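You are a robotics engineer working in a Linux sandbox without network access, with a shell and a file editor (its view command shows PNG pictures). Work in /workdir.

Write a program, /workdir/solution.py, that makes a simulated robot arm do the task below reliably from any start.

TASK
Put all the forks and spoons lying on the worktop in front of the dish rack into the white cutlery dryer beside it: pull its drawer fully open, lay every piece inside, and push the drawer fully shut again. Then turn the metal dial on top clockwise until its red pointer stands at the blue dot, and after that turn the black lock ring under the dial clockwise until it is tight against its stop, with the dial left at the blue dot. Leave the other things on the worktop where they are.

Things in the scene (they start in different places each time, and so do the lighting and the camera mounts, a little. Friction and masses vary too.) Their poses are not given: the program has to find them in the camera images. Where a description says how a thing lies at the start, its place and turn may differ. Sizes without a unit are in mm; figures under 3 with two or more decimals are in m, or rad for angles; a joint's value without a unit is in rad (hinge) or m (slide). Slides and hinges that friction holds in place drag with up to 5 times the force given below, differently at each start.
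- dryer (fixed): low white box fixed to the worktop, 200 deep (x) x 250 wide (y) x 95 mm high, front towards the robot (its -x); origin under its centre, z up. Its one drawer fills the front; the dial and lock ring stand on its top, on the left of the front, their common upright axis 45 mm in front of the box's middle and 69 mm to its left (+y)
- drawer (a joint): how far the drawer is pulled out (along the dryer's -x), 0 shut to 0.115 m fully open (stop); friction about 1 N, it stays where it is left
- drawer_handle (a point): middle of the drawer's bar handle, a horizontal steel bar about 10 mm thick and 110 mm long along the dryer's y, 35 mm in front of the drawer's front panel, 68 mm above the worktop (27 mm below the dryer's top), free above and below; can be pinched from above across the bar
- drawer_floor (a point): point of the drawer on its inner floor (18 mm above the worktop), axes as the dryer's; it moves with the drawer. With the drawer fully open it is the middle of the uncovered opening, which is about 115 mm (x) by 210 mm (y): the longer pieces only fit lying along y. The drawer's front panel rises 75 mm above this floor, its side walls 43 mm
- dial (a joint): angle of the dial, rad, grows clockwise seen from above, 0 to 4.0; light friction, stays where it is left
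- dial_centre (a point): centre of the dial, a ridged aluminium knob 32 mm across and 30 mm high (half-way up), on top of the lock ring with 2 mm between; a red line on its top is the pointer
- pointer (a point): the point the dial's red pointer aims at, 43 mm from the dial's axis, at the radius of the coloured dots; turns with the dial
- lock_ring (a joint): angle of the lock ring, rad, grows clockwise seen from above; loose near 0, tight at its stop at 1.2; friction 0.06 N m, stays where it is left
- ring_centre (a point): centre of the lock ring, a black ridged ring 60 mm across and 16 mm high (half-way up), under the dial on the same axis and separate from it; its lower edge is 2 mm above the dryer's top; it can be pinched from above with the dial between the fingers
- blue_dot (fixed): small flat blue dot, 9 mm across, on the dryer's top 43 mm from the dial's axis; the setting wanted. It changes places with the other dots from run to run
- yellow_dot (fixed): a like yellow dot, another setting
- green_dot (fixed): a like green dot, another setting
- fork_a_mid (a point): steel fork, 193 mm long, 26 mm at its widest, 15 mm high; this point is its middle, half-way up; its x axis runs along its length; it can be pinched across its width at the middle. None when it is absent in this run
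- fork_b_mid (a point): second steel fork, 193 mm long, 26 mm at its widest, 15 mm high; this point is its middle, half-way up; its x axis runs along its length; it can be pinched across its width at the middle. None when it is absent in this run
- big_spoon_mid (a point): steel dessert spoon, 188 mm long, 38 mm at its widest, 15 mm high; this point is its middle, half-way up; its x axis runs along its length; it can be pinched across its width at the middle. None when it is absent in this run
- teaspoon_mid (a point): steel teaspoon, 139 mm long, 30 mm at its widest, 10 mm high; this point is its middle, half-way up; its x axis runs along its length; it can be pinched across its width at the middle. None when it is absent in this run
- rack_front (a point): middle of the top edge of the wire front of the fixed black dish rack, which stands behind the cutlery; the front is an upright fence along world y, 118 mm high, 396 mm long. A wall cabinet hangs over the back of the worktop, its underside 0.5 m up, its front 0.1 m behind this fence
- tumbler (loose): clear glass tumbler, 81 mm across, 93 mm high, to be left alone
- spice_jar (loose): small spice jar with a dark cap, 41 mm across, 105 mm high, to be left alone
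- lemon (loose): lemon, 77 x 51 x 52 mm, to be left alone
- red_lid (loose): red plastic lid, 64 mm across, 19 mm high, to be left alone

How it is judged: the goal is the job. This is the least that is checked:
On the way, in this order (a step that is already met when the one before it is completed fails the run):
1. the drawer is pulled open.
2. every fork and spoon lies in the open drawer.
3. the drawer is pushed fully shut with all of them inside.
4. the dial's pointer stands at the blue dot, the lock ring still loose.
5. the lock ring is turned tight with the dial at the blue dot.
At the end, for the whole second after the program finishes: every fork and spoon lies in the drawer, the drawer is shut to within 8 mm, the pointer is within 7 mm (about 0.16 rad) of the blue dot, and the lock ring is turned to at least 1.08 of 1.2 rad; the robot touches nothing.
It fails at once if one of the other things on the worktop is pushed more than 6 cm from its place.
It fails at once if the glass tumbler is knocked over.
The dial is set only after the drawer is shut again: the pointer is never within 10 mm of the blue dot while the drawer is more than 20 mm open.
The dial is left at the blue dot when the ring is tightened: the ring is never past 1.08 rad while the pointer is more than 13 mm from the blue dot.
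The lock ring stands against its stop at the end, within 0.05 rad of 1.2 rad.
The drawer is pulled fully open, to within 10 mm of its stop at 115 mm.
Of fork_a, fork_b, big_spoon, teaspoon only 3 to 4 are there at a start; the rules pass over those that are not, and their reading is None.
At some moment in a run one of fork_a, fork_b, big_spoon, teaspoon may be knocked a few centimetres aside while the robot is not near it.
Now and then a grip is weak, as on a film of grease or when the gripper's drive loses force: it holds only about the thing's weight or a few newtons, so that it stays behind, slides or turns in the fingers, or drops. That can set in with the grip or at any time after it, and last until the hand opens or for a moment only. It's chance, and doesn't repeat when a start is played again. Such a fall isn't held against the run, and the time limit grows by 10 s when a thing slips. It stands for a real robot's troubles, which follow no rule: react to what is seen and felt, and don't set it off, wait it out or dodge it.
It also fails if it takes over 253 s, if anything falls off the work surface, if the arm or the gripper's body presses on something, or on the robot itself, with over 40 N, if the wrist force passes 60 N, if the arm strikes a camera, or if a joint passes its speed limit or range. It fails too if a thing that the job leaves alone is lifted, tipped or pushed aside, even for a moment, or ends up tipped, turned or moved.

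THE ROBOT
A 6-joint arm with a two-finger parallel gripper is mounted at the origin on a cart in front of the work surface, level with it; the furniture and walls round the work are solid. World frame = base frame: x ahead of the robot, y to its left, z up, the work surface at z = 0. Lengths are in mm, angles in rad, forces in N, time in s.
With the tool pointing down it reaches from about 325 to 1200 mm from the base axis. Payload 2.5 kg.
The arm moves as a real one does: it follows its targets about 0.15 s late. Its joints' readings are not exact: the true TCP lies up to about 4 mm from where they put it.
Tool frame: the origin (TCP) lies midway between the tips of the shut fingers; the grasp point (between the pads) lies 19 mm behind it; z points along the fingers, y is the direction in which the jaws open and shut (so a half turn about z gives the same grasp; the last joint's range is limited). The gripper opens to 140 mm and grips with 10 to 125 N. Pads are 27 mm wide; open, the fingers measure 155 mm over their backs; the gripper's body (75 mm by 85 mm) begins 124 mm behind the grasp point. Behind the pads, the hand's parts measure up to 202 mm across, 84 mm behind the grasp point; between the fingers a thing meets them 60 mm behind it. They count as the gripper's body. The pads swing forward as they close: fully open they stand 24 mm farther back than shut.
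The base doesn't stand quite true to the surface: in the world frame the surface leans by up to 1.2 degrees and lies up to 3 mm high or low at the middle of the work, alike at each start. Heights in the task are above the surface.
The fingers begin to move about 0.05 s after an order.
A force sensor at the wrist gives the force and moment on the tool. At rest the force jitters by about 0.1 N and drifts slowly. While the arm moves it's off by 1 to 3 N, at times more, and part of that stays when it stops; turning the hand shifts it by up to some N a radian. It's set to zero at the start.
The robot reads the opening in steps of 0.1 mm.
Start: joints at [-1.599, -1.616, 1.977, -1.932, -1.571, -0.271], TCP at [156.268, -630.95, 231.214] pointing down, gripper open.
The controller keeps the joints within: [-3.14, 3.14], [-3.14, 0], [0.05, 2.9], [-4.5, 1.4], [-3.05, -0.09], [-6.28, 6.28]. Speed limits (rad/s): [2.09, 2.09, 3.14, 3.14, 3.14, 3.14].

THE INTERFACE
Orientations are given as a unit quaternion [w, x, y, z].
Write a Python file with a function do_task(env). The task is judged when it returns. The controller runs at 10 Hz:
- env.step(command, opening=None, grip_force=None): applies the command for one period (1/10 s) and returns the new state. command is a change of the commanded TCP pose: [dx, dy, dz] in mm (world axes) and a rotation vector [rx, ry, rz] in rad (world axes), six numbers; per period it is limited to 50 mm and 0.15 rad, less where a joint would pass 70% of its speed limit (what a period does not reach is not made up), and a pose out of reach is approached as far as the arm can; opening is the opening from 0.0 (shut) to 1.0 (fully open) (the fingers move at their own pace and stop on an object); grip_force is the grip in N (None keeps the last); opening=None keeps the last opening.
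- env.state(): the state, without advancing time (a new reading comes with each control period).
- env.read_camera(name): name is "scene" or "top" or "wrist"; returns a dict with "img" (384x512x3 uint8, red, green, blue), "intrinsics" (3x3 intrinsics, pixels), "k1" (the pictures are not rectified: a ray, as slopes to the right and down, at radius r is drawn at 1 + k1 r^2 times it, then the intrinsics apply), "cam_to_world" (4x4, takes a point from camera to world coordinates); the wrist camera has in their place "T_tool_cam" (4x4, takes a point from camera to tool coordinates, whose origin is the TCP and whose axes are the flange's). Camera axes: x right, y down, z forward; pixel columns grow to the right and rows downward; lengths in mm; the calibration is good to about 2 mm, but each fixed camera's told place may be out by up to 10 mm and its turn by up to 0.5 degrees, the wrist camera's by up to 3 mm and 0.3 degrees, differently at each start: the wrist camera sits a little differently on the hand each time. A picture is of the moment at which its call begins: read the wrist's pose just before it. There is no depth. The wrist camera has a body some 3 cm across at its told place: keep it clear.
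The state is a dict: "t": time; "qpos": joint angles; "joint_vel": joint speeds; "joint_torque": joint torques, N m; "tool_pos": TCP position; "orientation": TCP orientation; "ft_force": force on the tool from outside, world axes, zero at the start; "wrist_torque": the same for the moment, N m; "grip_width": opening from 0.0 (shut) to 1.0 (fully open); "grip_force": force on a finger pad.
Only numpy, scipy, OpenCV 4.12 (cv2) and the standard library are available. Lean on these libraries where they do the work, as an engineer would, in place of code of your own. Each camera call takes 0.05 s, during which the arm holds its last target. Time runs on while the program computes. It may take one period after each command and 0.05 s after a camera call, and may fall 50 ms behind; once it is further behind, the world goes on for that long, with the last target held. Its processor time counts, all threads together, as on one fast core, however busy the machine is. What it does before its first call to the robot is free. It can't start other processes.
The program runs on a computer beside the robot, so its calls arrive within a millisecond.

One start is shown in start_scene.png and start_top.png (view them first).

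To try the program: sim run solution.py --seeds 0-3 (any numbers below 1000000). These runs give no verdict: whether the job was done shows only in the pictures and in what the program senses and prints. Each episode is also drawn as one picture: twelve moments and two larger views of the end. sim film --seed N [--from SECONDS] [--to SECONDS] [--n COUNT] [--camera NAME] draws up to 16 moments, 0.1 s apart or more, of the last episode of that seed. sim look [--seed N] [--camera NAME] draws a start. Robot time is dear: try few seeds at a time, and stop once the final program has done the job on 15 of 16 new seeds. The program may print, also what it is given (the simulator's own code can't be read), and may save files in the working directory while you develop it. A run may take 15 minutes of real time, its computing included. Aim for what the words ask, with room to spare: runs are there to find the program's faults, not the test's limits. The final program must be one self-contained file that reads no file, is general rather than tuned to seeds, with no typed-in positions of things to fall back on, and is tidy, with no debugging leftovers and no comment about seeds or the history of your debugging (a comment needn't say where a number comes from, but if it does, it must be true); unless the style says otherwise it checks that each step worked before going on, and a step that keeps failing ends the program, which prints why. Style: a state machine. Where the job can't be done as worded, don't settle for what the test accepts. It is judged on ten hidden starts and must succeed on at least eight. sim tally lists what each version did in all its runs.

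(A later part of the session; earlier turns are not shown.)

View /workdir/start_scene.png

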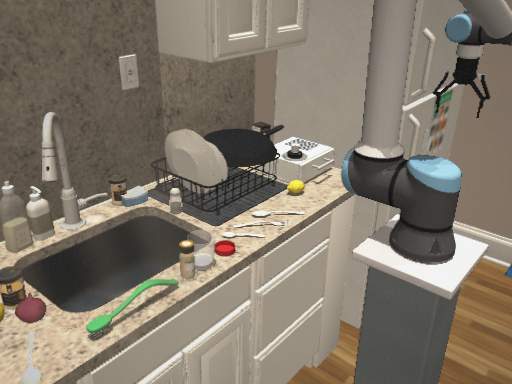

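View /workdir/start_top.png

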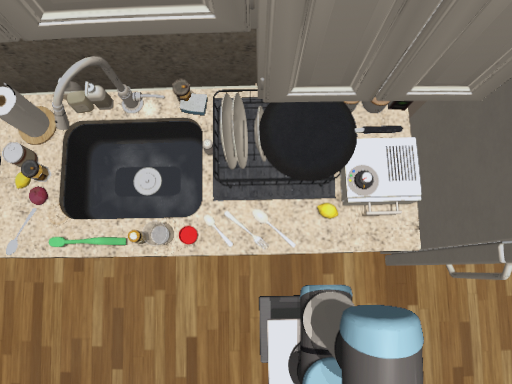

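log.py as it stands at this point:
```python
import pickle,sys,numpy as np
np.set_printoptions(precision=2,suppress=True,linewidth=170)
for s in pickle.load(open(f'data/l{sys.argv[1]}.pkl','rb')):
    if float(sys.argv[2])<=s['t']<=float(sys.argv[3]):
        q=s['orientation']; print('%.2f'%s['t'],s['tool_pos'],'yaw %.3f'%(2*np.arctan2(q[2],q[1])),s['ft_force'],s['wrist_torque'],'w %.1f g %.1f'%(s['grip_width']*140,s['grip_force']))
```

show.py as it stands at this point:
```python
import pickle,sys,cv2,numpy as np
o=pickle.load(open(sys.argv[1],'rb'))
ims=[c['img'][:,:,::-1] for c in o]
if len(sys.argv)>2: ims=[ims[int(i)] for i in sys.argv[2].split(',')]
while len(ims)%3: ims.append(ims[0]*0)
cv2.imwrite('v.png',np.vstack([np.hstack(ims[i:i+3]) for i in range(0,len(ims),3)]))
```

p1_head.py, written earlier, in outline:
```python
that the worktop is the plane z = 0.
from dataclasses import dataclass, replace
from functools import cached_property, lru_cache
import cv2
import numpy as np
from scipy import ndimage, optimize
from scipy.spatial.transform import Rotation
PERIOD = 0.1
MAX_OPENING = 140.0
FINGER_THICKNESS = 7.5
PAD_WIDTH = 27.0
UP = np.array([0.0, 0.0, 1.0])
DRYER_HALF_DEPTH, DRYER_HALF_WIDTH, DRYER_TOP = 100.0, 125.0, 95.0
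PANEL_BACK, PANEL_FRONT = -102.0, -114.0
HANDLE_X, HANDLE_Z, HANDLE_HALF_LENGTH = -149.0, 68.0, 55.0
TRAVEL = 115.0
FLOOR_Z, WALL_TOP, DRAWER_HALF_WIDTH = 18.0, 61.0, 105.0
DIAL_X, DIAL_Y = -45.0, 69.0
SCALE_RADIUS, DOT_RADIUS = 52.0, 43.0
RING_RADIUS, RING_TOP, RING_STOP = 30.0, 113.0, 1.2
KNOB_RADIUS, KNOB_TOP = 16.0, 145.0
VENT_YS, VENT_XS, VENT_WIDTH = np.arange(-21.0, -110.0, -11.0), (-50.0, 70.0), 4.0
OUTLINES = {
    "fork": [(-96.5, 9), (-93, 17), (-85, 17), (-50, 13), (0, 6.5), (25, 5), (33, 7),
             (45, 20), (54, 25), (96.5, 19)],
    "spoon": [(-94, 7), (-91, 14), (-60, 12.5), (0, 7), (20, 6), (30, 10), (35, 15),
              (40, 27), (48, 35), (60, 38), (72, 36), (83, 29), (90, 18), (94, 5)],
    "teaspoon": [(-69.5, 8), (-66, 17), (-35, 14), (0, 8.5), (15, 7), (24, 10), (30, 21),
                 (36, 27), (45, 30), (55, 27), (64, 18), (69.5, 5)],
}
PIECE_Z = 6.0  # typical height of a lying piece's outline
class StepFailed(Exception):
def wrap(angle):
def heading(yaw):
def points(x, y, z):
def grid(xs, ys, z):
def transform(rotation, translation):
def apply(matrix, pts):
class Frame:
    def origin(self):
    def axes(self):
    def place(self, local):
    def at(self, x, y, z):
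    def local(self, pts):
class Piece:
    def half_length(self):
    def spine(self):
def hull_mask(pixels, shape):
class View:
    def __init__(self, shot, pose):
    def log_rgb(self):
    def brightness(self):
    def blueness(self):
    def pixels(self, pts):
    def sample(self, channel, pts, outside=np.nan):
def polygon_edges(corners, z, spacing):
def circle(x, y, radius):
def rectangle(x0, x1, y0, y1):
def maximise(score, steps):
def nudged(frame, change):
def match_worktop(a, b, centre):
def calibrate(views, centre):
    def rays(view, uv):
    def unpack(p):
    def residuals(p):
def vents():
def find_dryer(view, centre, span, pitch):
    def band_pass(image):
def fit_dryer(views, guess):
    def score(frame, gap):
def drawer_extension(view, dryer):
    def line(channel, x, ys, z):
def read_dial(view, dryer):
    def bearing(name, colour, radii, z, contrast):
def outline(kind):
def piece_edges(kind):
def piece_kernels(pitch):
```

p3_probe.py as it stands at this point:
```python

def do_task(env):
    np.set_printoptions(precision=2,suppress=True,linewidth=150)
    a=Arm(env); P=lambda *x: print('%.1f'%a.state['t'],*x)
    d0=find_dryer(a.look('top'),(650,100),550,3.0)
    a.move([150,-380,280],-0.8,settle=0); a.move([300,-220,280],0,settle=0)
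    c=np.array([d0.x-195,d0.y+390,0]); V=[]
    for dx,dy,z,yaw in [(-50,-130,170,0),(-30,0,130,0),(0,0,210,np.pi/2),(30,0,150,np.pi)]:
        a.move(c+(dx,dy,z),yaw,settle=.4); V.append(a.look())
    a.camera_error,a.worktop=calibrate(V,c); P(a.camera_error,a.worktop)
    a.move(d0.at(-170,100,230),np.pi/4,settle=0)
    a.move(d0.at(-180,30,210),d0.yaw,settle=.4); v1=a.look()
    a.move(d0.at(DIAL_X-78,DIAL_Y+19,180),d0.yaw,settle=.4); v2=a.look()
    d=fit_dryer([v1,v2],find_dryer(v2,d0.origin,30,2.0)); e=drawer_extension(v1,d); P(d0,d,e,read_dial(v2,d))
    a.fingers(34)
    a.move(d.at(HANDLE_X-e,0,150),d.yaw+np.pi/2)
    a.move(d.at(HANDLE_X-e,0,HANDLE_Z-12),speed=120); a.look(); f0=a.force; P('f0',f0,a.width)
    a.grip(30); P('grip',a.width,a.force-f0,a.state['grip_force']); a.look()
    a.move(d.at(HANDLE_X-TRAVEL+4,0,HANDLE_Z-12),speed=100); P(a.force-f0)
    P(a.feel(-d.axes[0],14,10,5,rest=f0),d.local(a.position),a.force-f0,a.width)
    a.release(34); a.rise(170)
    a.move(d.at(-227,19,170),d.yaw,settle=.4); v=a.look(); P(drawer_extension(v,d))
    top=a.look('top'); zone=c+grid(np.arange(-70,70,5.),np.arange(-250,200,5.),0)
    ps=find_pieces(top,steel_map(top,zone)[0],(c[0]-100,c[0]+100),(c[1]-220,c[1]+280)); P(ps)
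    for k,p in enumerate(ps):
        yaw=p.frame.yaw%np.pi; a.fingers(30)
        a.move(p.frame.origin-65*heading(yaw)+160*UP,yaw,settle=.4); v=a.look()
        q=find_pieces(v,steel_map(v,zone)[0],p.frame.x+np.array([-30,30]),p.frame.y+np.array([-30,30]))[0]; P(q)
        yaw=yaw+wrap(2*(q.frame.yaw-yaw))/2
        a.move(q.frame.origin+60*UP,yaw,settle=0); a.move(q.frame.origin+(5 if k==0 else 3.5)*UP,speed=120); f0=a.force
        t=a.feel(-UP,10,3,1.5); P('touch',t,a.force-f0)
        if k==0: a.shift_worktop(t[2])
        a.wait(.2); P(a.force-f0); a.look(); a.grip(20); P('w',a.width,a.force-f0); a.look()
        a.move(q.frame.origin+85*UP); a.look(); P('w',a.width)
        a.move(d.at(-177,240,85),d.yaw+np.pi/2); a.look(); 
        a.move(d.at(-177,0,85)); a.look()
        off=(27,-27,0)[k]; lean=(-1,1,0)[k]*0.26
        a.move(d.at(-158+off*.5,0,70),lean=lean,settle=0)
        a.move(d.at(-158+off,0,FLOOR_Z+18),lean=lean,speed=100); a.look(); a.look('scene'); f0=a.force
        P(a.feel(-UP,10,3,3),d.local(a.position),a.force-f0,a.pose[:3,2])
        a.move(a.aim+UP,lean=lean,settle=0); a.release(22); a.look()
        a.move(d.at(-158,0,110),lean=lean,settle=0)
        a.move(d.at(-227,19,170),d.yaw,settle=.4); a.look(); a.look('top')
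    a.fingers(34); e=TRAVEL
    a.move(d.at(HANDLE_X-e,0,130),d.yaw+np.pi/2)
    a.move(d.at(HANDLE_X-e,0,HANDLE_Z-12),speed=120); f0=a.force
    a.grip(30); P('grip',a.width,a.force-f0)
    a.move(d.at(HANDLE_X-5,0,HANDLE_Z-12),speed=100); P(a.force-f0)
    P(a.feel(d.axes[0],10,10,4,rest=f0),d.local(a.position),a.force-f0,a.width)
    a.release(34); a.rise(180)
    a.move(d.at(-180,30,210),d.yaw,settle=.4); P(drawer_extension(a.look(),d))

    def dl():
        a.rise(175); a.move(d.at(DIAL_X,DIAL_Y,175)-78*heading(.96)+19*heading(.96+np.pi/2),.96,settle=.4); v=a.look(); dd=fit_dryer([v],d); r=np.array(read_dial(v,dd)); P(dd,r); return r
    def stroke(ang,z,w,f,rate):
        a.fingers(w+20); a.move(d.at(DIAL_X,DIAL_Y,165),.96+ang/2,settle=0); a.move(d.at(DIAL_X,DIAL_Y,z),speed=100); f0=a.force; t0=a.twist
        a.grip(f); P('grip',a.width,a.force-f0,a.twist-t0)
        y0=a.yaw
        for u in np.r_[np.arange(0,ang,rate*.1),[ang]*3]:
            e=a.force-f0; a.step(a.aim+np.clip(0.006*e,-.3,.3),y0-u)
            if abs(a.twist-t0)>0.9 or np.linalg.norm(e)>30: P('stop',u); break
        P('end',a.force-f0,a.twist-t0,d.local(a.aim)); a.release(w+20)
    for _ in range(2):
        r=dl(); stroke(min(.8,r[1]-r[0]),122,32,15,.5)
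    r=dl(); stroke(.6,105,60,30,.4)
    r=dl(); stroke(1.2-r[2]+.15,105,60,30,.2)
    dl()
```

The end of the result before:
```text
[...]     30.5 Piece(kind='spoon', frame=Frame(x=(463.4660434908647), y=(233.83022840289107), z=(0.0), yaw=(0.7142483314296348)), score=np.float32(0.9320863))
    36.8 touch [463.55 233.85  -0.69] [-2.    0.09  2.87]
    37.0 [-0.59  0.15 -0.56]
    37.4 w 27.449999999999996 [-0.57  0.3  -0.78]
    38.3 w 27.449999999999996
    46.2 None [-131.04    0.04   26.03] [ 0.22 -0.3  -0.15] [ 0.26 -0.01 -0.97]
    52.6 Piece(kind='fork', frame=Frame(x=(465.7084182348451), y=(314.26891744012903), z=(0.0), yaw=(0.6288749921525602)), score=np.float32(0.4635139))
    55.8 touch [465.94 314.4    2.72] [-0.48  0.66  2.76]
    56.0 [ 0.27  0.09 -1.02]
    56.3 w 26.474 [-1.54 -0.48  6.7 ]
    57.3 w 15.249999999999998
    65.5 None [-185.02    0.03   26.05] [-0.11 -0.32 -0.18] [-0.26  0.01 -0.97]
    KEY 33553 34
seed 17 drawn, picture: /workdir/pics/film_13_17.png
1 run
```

```bash
cd /workdir; python3 log.py 33553 36.4 38.4;python3 log.py 33553 55.5 57.4; python3 show.py data/r33553.pkl 12,13,14,15,16,17,20,22,23,24,25,33
```

View /workdir/v.png

```text
36.42 [463.51 233.84  -2.34] yaw 0.714 [-1.12 -1.91  1.31] [ 0.16  0.02 -0.07] w 30.0 g 0.6
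36.52 [463.53 233.85  -2.48] yaw 0.714 [-1.33 -2.05  1.24] [ 0.17  0.04 -0.07] w 30.0 g 0.7
36.62 [463.52 233.84  -2.64] yaw 0.714 [-1.24 -2.02  1.32] [ 0.16  0.02 -0.06] w 30.0 g 0.8
36.73 [463.57 233.84  -2.72] yaw 0.714 [-4.77 -2.81  8.92] [-0.12  1.35 -0.06] w 30.0 g 4.6
36.83 [463.55 233.85  -2.68] yaw 0.714 [-2.74 -2.21  3.63] [ 0.02  0.59 -0.04] w 30.0 g 2.0
36.92 [463.45 233.83  -2.19] yaw 0.714 [-1.17 -2.27 -0.07] [ 0.09 -0.02 -0.08] w 30.0 g 0.8
37.02 [463.47 233.83  -1.84] yaw 0.714 [-1.33 -2.15  0.2 ] [ 0.1  -0.02 -0.08] w 30.0 g 0.8
37.17 [463.44 233.83  -1.75] yaw 0.714 [-1.21 -1.9  -0.02] [ 0.09 -0.04 -0.07] w 27.4 g 20.4
37.27 [463.43 233.83  -1.75] yaw 0.714 [-1.21 -1.97  0.01] [ 0.1  -0.02 -0.07] w 27.4 g 20.4
37.38 [463.42 233.82  -1.76] yaw 0.714 [-1.31 -2.   -0.03] [ 0.09 -0.03 -0.08] w 27.4 g 20.4
37.52 [463.29 233.81  -1.3 ] yaw 0.714 [-1.   -1.65 -0.9 ] [ 0.1  -0.02 -0.06] w 27.4 g 20.4
37.62 [463.05 233.84   3.19] yaw 0.714 [-0.71 -2.18 -1.55] [ 0.1  -0.   -0.06] w 27.4 g 20.4
37.73 [462.92 233.96  14.9 ] yaw 0.714 [-0.81 -1.39 -1.27] [ 0.1   0.   -0.05] w 27.4 g 20.4
37.83 [462.95 234.2   32.41] yaw 0.714 [ 0.37 -2.27 -0.65] [ 0.08 -0.   -0.04] w 27.4 g 20.4
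37.92 [462.96 234.47  51.76] yaw 0.714 [-1.51 -1.7  -0.06] [ 0.11 -0.02 -0.07] w 27.4 g 20.4
38.02 [462.89 234.7   68.39] yaw 0.714 [-1.04 -1.7   0.74] [ 0.1  -0.01 -0.05] w 27.4 g 20.4
38.12 [462.73 234.82  78.2 ] yaw 0.714 [-0.41 -1.32  1.37] [ 0.09  0.01 -0.05] w 27.4 g 20.4
38.23 [462.48 234.82  81.45] yaw 0.714 [-0.79 -1.88  0.25] [ 0.1   0.   -0.05] w 27.4 g 20.4
38.33 [462.26 234.79  82.09] yaw 0.714 [-0.8  -2.06  0.02] [ 0.09 -0.01 -0.06] w 27.4 g 20.4
55.58 [465.88 314.41  -0.74] yaw 0.629 [-1.69 -1.59  4.38] [ 0.3   0.35 -0.03] w 30.0 g 2.1
55.67 [465.92 314.42  -0.87] yaw 0.629 [-1.77 -1.39  4.96] [ 0.32  0.35 -0.03] w 30.0 g 2.2
55.77 [465.92 314.42  -0.88] yaw 0.629 [-1.45 -1.4   4.18] [ 0.39  0.28 -0.03] w 30.0 g 2.1
55.88 [465.78 314.34  -0.3 ] yaw 0.629 [-0.42 -2.18  0.79] [ 0.08 -0.06 -0.05] w 30.0 g 0.7
55.98 [465.74 314.32   0.05] yaw 0.629 [-0.7  -1.97  0.4 ] [ 0.1  -0.05 -0.04] w 30.0 g 0.5
56.12 [465.93 314.37   0.32] yaw 0.629 [-2.42 -2.56  8.3 ] [-0.01  0.44 -0.05] w 26.7 g 16.9
56.23 [466.1  314.44   0.5 ] yaw 0.629 [-2.51 -2.74  8.02] [-0.04  0.49 -0.05] w 26.5 g 17.0
56.33 [466.1  314.43   0.51] yaw 0.629 [-2.52 -2.55  8.13] [-0.03  0.46 -0.06] w 26.5 g 17.0
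56.48 [466.02 314.43   0.97] yaw 0.629 [-1.64 -1.03  6.02] [ 0.36  0.17 -0.04] w 25.9 g 17.0
56.58 [465.86 314.56   5.38] yaw 0.629 [-2.51 -1.17  7.96] [ 0.51  0.24 -0.09] w 19.6 g 16.8
56.67 [465.33 314.45  16.41] yaw 0.629 [-1.37 -2.62 -1.36] [ 0.08  0.04 -0.06] w 15.2 g 19.8
56.77 [465.15 314.66  33.18] yaw 0.629 [-0.53 -2.1  -0.95] [ 0.1   0.   -0.05] w 15.2 g 19.8
56.88 [465.14 314.95  51.9 ] yaw 0.629 [-1.06 -1.63  0.53] [ 0.11  0.   -0.04] w 15.2 g 19.8
56.98 [465.07 315.2   67.99] yaw 0.629 [-1.24 -1.77  0.68] [ 0.09  0.   -0.04] w 15.2 g 19.8
57.08 [464.93 315.32  77.48] yaw 0.629 [-0.36 -2.07  0.4 ] [ 0.11  0.   -0.04] w 15.2 g 19.8
57.17 [464.71 315.29  80.62] yaw 0.629 [-1.35 -2.18  0.34] [ 0.09 -0.01 -0.06] w 15.2 g 19.8
57.27 [464.51 315.23  81.23] yaw 0.629 [-1.03 -1.77 -0.02] [ 0.09 -0.01 -0.06] w 15.2 g 19.8
```

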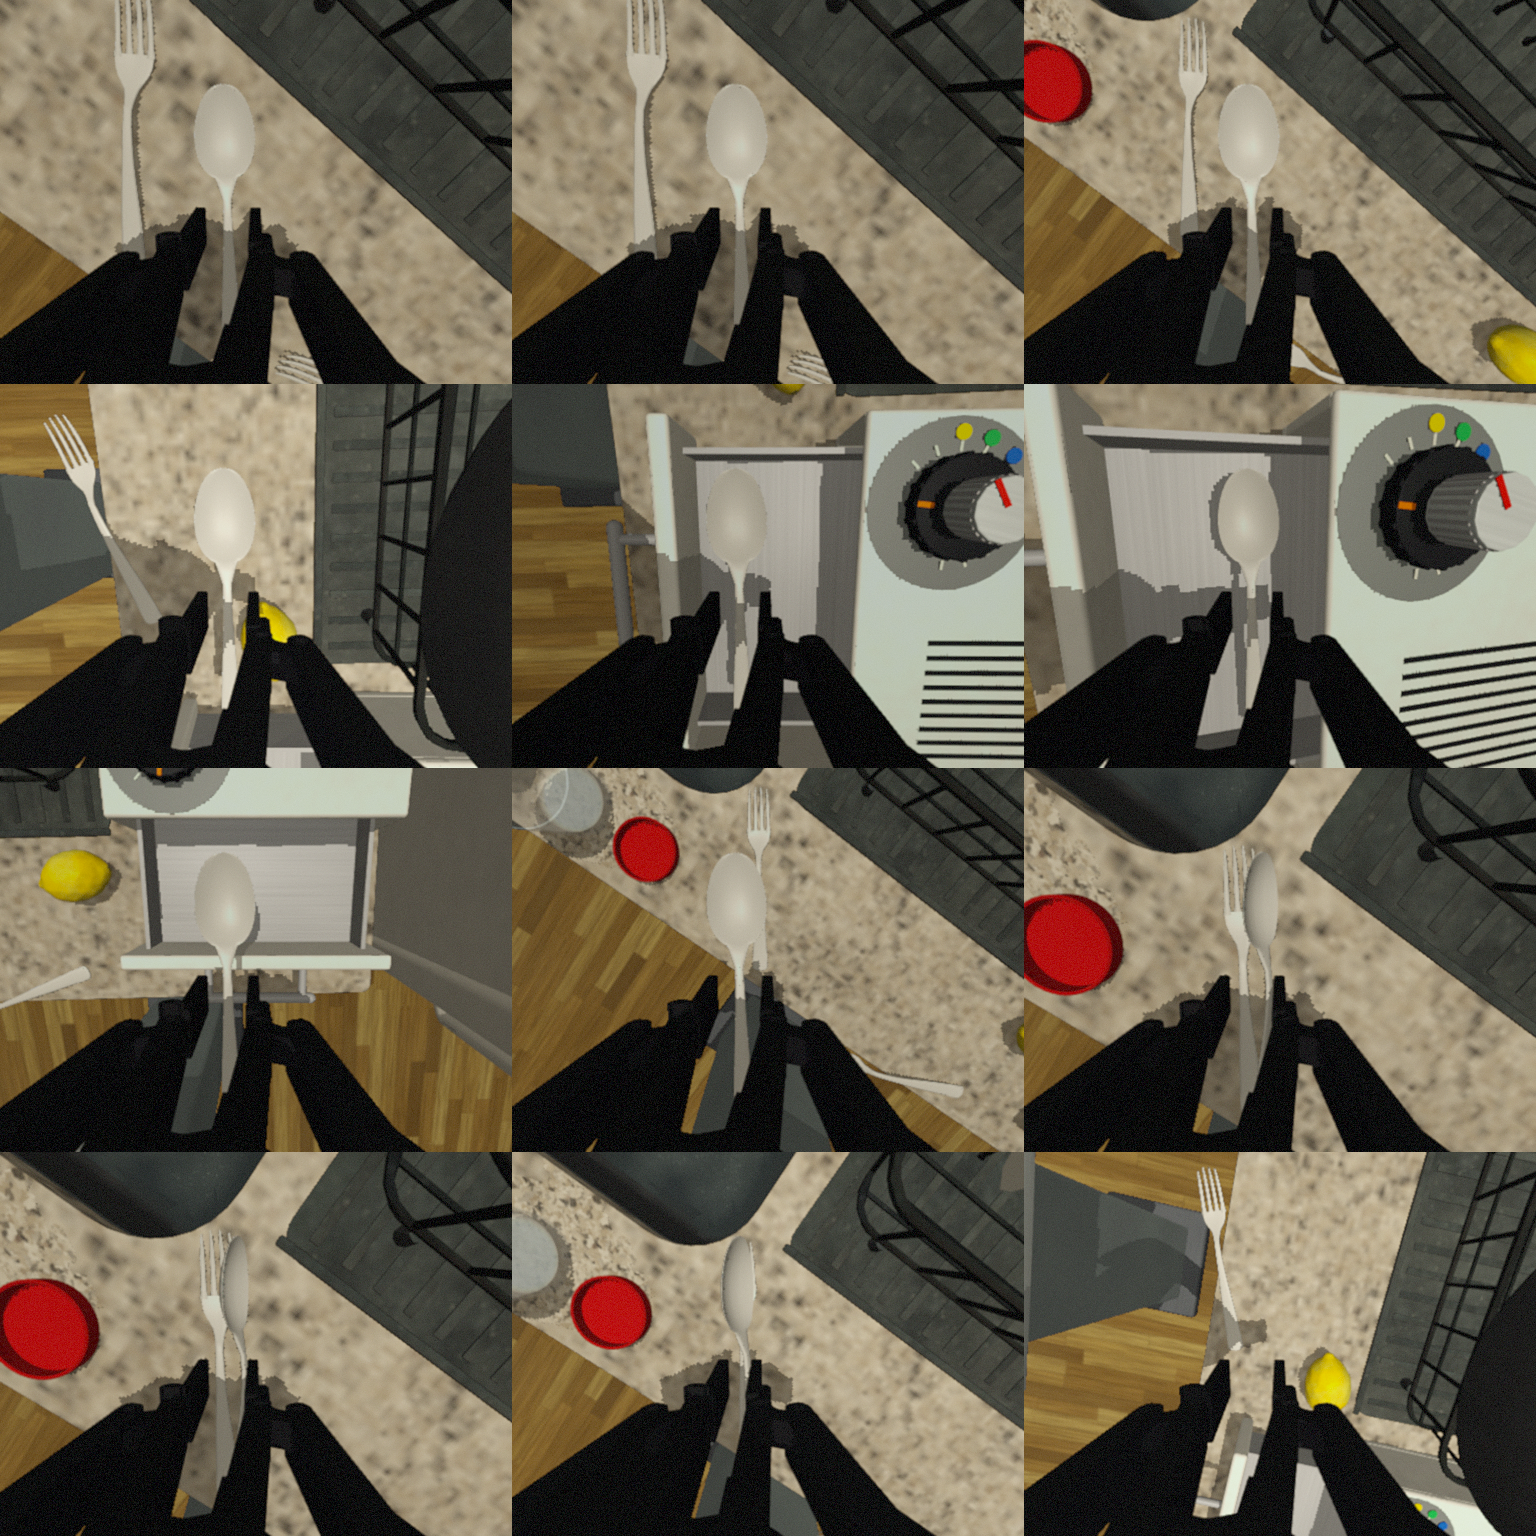

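```bash
cd /workdir; python3 - <<'E'
s=open('p3_probe.py').read()
a=s.index("    for k,p in enumerate"); b=s.index("    a.fingers(34); e=TRAVEL")
s=s[:a]+'''    seen=set()
    for k,p in enumerate(ps):
        yaw=p.frame.yaw%np.pi; a.fingers(44)
        a.move(p.frame.origin-65*heading(yaw)+160*UP,yaw,settle=.4); v=a.look()
        q=find_pieces(v,steel_map(v,zone)[0],p.frame.x+np.array([-45,45]),p.frame.y+np.array([-45,45])); q=min(q,key=lambda q:np.linalg.norm(q.frame.origin-p.frame.origin)); P(q)
        yaw=yaw+wrap(2*(q.frame.yaw-yaw))/2
        a.move(q.frame.origin+60*UP,yaw,settle=0); a.move(q.frame.origin+(5 if k==0 else 3.5)*UP,speed=120); f0=a.force
        t=a.feel(-UP,10,3,1.5); P('touch',t,a.force-f0)
        if k==0: a.shift_worktop(t[2])
        if q.kind not in seen:
            seen.add(q.kind)
            for o in (-45,-22):
                a.move(q.frame.at(o,0,2.5),settle=.2); a.grip(15); P(q.kind,o,a.width); a.release(44)
        a.move(q.frame.at(0,0,2),settle=.3)
        a.look(); a.grip(20); P('w',a.width,a.force-f0); w=a.width; a.look()
        a.move(q.frame.origin+85*UP); a.look(); P('w',a.width)
        a.move(d.at(-177,240,85),d.yaw+np.pi/2,settle=0)
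        a.move(d.at(-177,0,85)); a.look()
        off=(26,-26,0,6)[k]; lean=(-1,1,0,0)[k]*0.3
        a.move(d.at(-158+off*.5,0,70),lean=lean,settle=0)
        a.move(d.at(-158+off,0,FLOOR_Z+(14,14,22,34)[k]),lean=lean,speed=100); f0=a.force
        P(a.feel(-UP,(4,4,6,17)[k],3,4),d.local(a.position),a.force-f0)
        a.release(w+11); a.look()
        a.move(d.at(-158,0,110),lean=lean,settle=0)
        a.move(d.at(-227,19,170),d.yaw,settle=.4); a.look(); a.look('top')
'''+s[b:]
open('p3_probe.py','w').write(s)
E
cat p1_head.py p2_arm.py p3_probe.py rec.py > probe2.py; sim run probe2.py --seeds 8 | sed 's/np.float64//g'
```

```text
seed 8: stopped at 73.03 s: the force at the wrist passed 60 N (73.03 s, 2.12 s of it while the program computed)
  peaks (forces smoothed over 0.04 s; joint_speed as a share of its limit): {'wrist_N': 62.57, 'joint_speed': 0.52}
  printed:
    10.4 [[ 1.   -0.01 -0.    0.42]
     [ 0.01  1.   -0.    0.92]
     [ 0.    0.    1.   -0.06]
     [ 0.    0.    0.    1.  ]] [[ 1.    0.   -0.01  0.03]
     [ 0.    1.    0.01 -0.02]
     [ 0.01 -0.01  1.   -7.25]
     [ 0.    0.    0.    1.  ]]
    16.4 Frame(x=(627.0), y=(-241.0), z=0, yaw=(0.05235987755982989)) Frame(x=(630.6649859709136), y=(-233.6181947383191), z=(-0.5703027856775241), yaw=(0.058733954510731684)) 4.75 ((1.0594595717237352), (1.9861293277615455), (0.007850478544030537))
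    20.3 f0 [4.57 5.48 0.11] 34.038
    20.7 grip 9.027999999999999 [-0.64  2.08  3.7 ] 32.65101134777069
    22.6 [ 4.38 -5.47 -7.98]
    24.0 [ 365.7  -249.46   55.53] [-265.44   -0.21   56.11] [ 12.82  -8.19 -15.92] 9.027999999999999
    27.4 114.75
    27.5 [Piece(kind='spoon', frame=Frame(x=(454.92959059474055), y=(128.47474448415963), z=(0.0), yaw=(0.8175790625150902)), score=np.float32(0.8428395)), Piece(kind='fork', frame=Frame(x=(459.3136379393386), y=(36.38997618144748), z=(0.0), yaw=(0.9577316318133243)), score=np.float32(0.78298867)), Piece(kind='fork', frame=Frame(x=(462.38305415357706), y=(322.5753012393291), z=(0.0), yaw=(0.5522621283547405)), score=np.float32(0.6360358)), Piece(kind='teaspoon', frame=Frame(x=(459.1446417668045), y=(290.41170650339154), z=(0.0), yaw=(0.5471215801445717)), score=np.float32(0.59966534))]
    29.8 Piece(kind='spoon', frame=Frame(x=(456.3285870945036), y=(134.46870254190165), z=(0.0), yaw=(0.8301942810745047)), score=np.float32(0.96367645))
    35.5 touch [456.37 134.44  -0.15] [-1.25 -0.21  1.59]
    36.5 spoon -45 20.983999999999998
    37.7 spoon -22 24.522
    38.9 w 27.693999999999996 [-0.71 -0.5   3.19]
    39.9 w 27.693999999999996
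    44.9 None [-132.02    0.02   28.18] [ 0.09 -0.19  0.18]
    50.0 Piece(kind='fork', frame=Frame(x=(461.9426725885505), y=(43.39877377470274), z=(0.0), yaw=(0.9612337448936542)), score=np.float32(0.8738206))
    55.4 touch [462.01  43.35  -0.25] [-2.48  0.31  4.05]
    56.4 fork -45 18.665999999999997
    57.5 fork -22 20.007999999999996
    58.8 w 20.983999999999998 [-0.48 -0.54  2.72]
    59.8 w 20.983999999999998
    64.7 None [-184.02    0.02   28.18] [-0.3  -0.04  0.  ]
    71.0 Piece(kind='fork', frame=Frame(x=(464.73164671679723), y=(328.89155753355084), z=(0.0), yaw=(0.5576647963273274)), score=np.float32(0.8131395))
    KEY 31560 28
seed 8 drawn, picture: /workdir/pics/film_14_8.png
1 run
```

```bash
cd /workdir; python3 log.py 31560 71.9 74; python3 log.py 31560 21 24.2; python3 show.py data/r31560.pkl 10,12,14,16,17,18,19,22,23,24,25,27
```

View /workdir/v.png

```text
71.97 [436.14 310.89 103.12] yaw 0.555 [5.24 2.01 0.72] [ 0.04  0.02 -0.05] w 44.0 g 0.0
72.08 [447.44 318.44  83.58] yaw 0.556 [5.56 2.79 0.24] [ 0.07 -0.04 -0.05] w 44.0 g 0.0
72.17 [456.4  324.47  67.75] yaw 0.557 [ 6.57  2.38 -0.59] [ 0.11 -0.08 -0.05] w 44.0 g 0.0
72.28 [461.47 327.93  58.49] yaw 0.557 [ 6.11  2.67 -1.17] [ 0.1  -0.07 -0.05] w 44.0 g 0.0
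72.38 [463.39 329.16  53.76] yaw 0.558 [5.71 1.31 0.96] [ 0.05 -0.01 -0.04] w 44.0 g 0.0
72.47 [464.04 329.47  48.25] yaw 0.558 [5.58 1.5  0.15] [ 0.04  0.02 -0.04] w 44.0 g 0.0
72.58 [464.3  329.42  40.36] yaw 0.558 [5.55 2.22 0.15] [ 0.03  0.01 -0.04] w 44.0 g 0.0
72.67 [464.42 329.35  30.78] yaw 0.558 [ 5.66  2.57 -0.46] [ 0.03  0.02 -0.04] w 44.0 g 0.0
72.78 [464.49 329.21  20.66] yaw 0.558 [ 5.55  2.06 -0.4 ] [ 0.03  0.02 -0.04] w 44.0 g 0.0
72.88 [464.53 329.07  11.33] yaw 0.558 [ 5.47  2.13 -0.6 ] [ 0.03  0.02 -0.04] w 44.0 g 0.0
72.97 [464.79 328.91   4.33] yaw 0.558 [-8.02 -7.46 60.68] [-4.64  3.64 -0.47] w 44.0 g 31.9
21.04 [ 473.09 -242.23   57.66] yaw 1.630 [ 8.07  5.98 -1.23] [ 0.12 -1.33  0.18] w 9.0 g 32.2
21.14 [ 468.65 -242.49   57.6 ] yaw 1.630 [ 8.99  5.44 -1.49] [ 0.05 -1.34  0.19] w 9.0 g 32.2
21.24 [ 462.54 -242.86   57.51] yaw 1.630 [ 9.32  5.38 -1.96] [-0.03 -1.36  0.19] w 9.0 g 32.1
21.34 [ 455.07 -243.28   57.39] yaw 1.630 [ 8.33  6.12 -2.64] [-0.07 -1.37  0.19] w 9.0 g 32.1
21.44 [ 446.49 -243.74   57.21] yaw 1.630 [ 9.    5.24 -4.01] [-0.19 -1.37  0.19] w 9.0 g 32.0
21.54 [ 437.21 -244.3    57.08] yaw 1.630 [ 8.5   4.77 -4.23] [-0.34 -1.38  0.18] w 9.0 g 31.9
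21.64 [ 427.5  -244.89   56.94] yaw 1.630 [ 8.4   4.23 -5.68] [-0.53 -1.38  0.18] w 9.0 g 31.8
21.74 [ 417.67 -245.49   56.81] yaw 1.630 [ 8.43  3.25 -5.89] [-0.74 -1.37  0.18] w 9.0 g 31.8
21.84 [ 408.01 -246.06   56.68] yaw 1.630 [ 8.32  3.32 -6.72] [-0.94 -1.36  0.18] w 9.0 g 31.7
21.94 [ 398.87 -246.62   56.56] yaw 1.630 [ 8.33  1.75 -6.48] [-1.14 -1.35  0.18] w 9.0 g 31.7
22.04 [ 390.58 -247.19   56.51] yaw 1.630 [ 8.77  1.36 -7.  ] [-1.36 -1.33  0.18] w 9.0 g 31.7
22.14 [ 383.36 -247.63   56.41] yaw 1.630 [ 8.55  0.83 -7.21] [-1.55 -1.31  0.18] w 9.0 g 31.7
22.24 [ 377.56 -247.98   56.33] yaw 1.630 [ 7.86  0.39 -6.75] [-1.69 -1.28  0.18] w 9.0 g 31.6
22.34 [ 373.51 -248.22   56.29] yaw 1.629 [ 8.3   0.33 -7.67] [-1.78 -1.25  0.18] w 9.0 g 31.6
22.44 [ 371.4  -248.38   56.26] yaw 1.629 [ 8.76  0.43 -7.61] [-1.86 -1.26  0.18] w 9.0 g 31.6
22.54 [ 370.69 -248.43   56.26] yaw 1.629 [ 8.64  0.16 -8.11] [-1.94 -1.3   0.16] w 9.0 g 31.6
22.64 [ 370.52 -248.44   56.26] yaw 1.629 [ 8.95  0.01 -7.87] [-1.92 -1.31  0.15] w 9.0 g 31.6
22.74 [ 370.44 -248.44   56.25] yaw 1.630 [ 8.8  -0.1  -7.71] [-1.92 -1.33  0.14] w 9.0 g 31.6
22.84 [ 370.13 -248.46   56.25] yaw 1.630 [ 8.73 -0.24 -7.82] [-1.93 -1.32  0.15] w 9.0 g 31.6
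22.94 [ 369.67 -248.48   56.24] yaw 1.630 [ 8.85 -0.08 -7.55] [-1.94 -1.32  0.14] w 9.0 g 31.6
23.04 [ 369.18 -248.52   56.24] yaw 1.630 [ 8.59 -0.12 -7.87] [-1.96 -1.32  0.13] w 9.0 g 31.6
23.14 [ 368.68 -248.55   56.23] yaw 1.630 [ 8.63 -0.06 -7.49] [-1.96 -1.32  0.14] w 9.0 g 31.6
23.24 [ 368.18 -248.57   56.22] yaw 1.630 [ 8.62 -0.08 -7.51] [-1.98 -1.31  0.14] w 9.0 g 31.6
23.34 [ 367.68 -248.61   56.22] yaw 1.630 [ 8.71 -0.29 -7.84] [-1.98 -1.32  0.14] w 9.0 g 31.6
23.44 [ 367.18 -248.64   56.21] yaw 1.630 [ 8.56 -0.16 -7.81] [-1.99 -1.32  0.14] w 9.0 g 31.6
23.54 [ 366.69 -248.66   56.2 ] yaw 1.630 [ 8.56 -0.55 -7.9 ] [-2.01 -1.32  0.14] w 9.0 g 31.6
23.64 [ 366.19 -248.69   56.19] yaw 1.630 [ 8.57 -0.4  -8.05] [-2.01 -1.32  0.14] w 9.0 g 31.6
23.74 [ 365.69 -248.73   56.19] yaw 1.630 [ 8.6  -0.32 -7.91] [-2.02 -1.31  0.15] w 9.0 g 31.6
23.84 [ 365.18 -248.75   56.18] yaw 1.630 [ 8.67 -0.59 -8.15] [-2.03 -1.32  0.15] w 9.0 g 31.6
23.94 [ 364.92 -248.77   56.21] yaw 1.630 [ 15.67  -1.89 -13.47] [-2.49 -3.79  0.18] w 9.0 g 31.1
24.04 [ 364.92 -248.72   56.22] yaw 1.630 [ 17.38  -2.72 -15.82] [-2.79 -4.4   0.18] w 9.0 g 30.9
24.14 [ 365.27 -248.55   56.09] yaw 1.630 [ 4.54  5.4  -0.04] [0.03 0.02 0.01] w 18.9 g 0.0
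```

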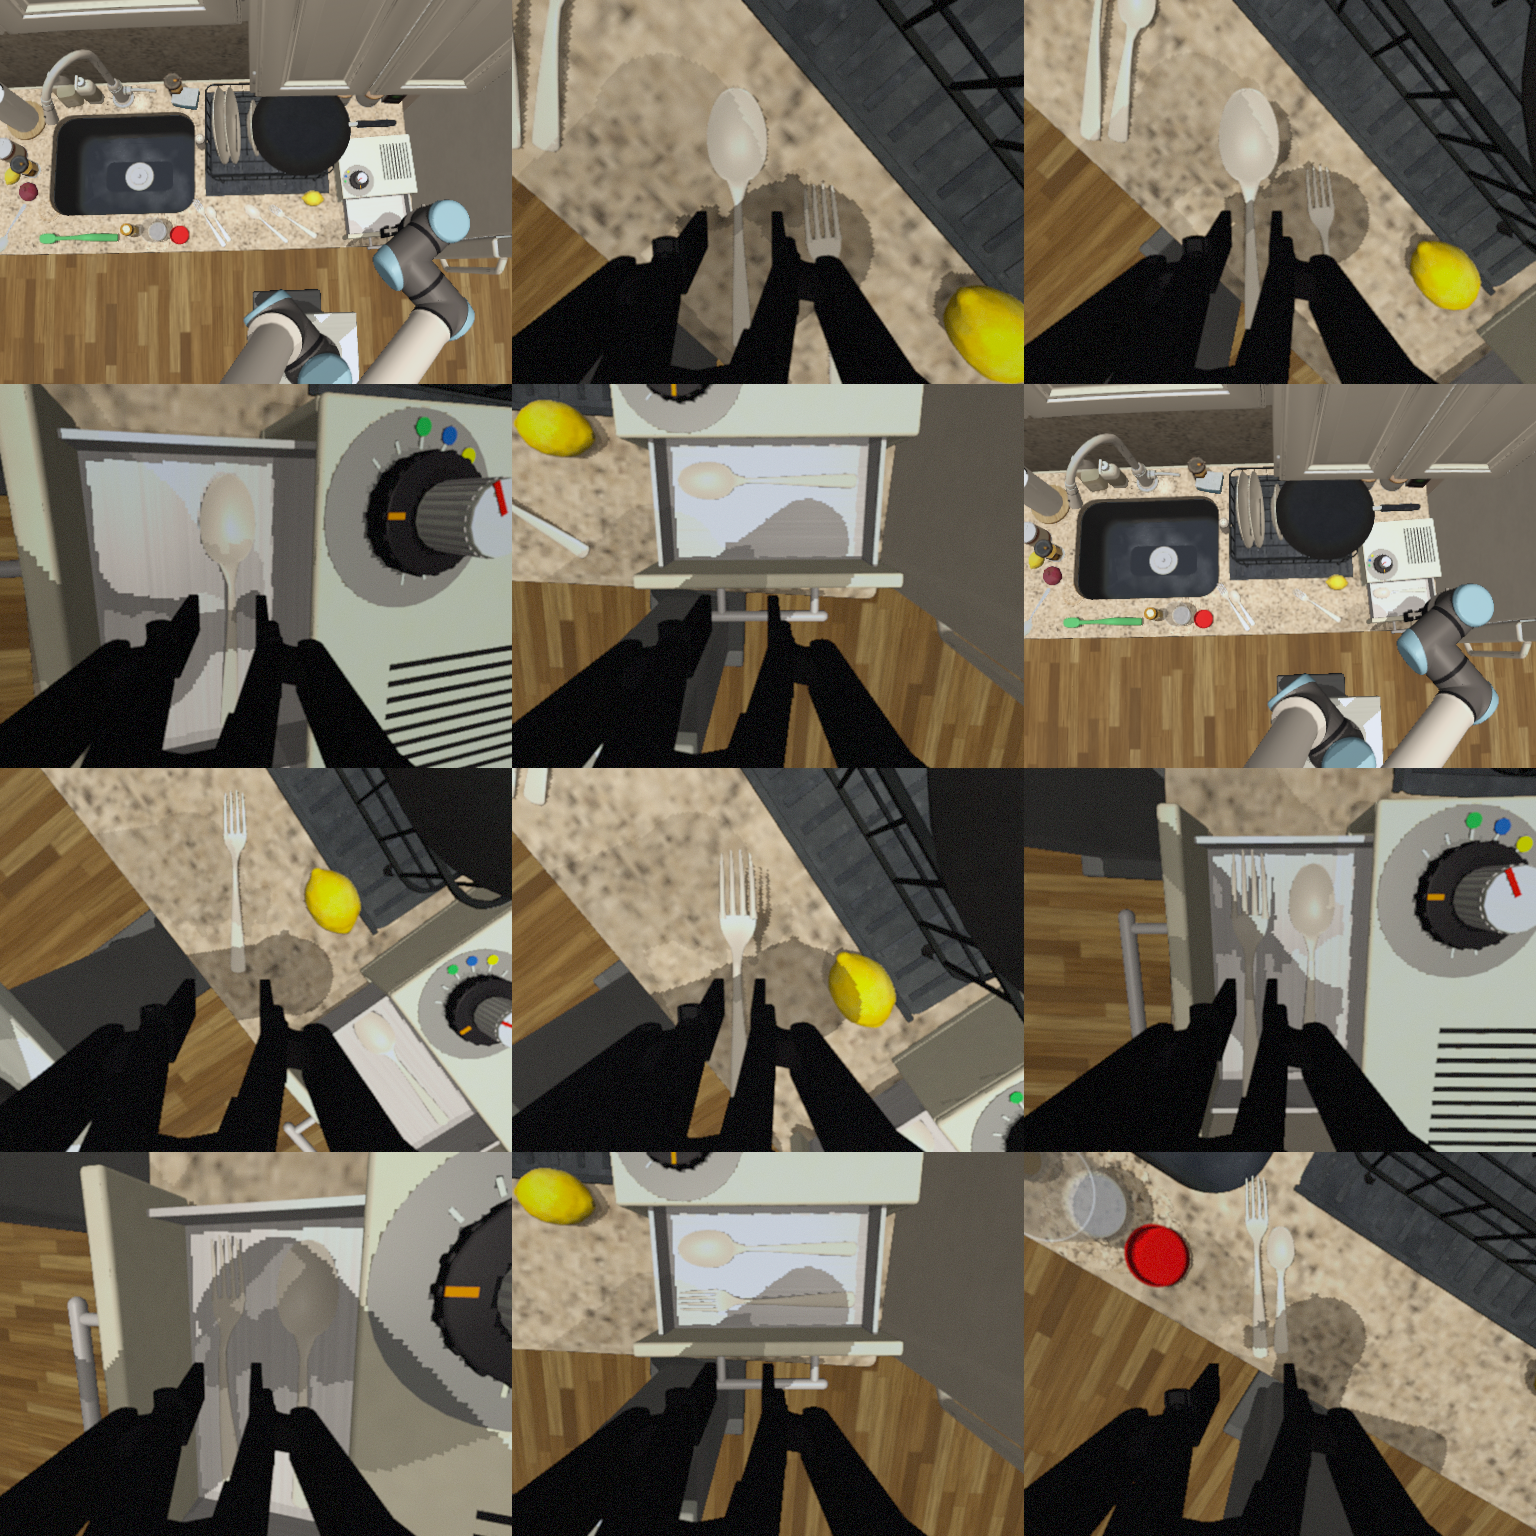

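```bash
cd /workdir; cat > t5.py <<'E'
from p1_head import *
import pickle
rows=[]
for f,ii,d in (('r31560',(17,25),Frame(630.66,-233.62,-.4,.0587)),('r33553',(28,31),Frame(655.7,-246.8,.5,-.0212))):
    o=pickle.load(open(f'data/{f}.pkl','rb'))
    for i in ii:
        v=View(o[i],o[i]['cam_to_world']); g=d.place(grid(np.arange(-80,-240,-.5),np.arange(170,-150,-.5),24))
        b=v.sample(v.blueness,g,0); r=v.sample(v.brightness,g,0); lv=np.median(b[60:250,150:500])
        rows.append(np.hstack([np.exp(r),np.clip(128+(b-lv)*1200,0,255)]))
cv2.imwrite('v.png',np.vstack(rows).astype(np.uint8))
E
python3 t5.py
```

View /workdir/v.png

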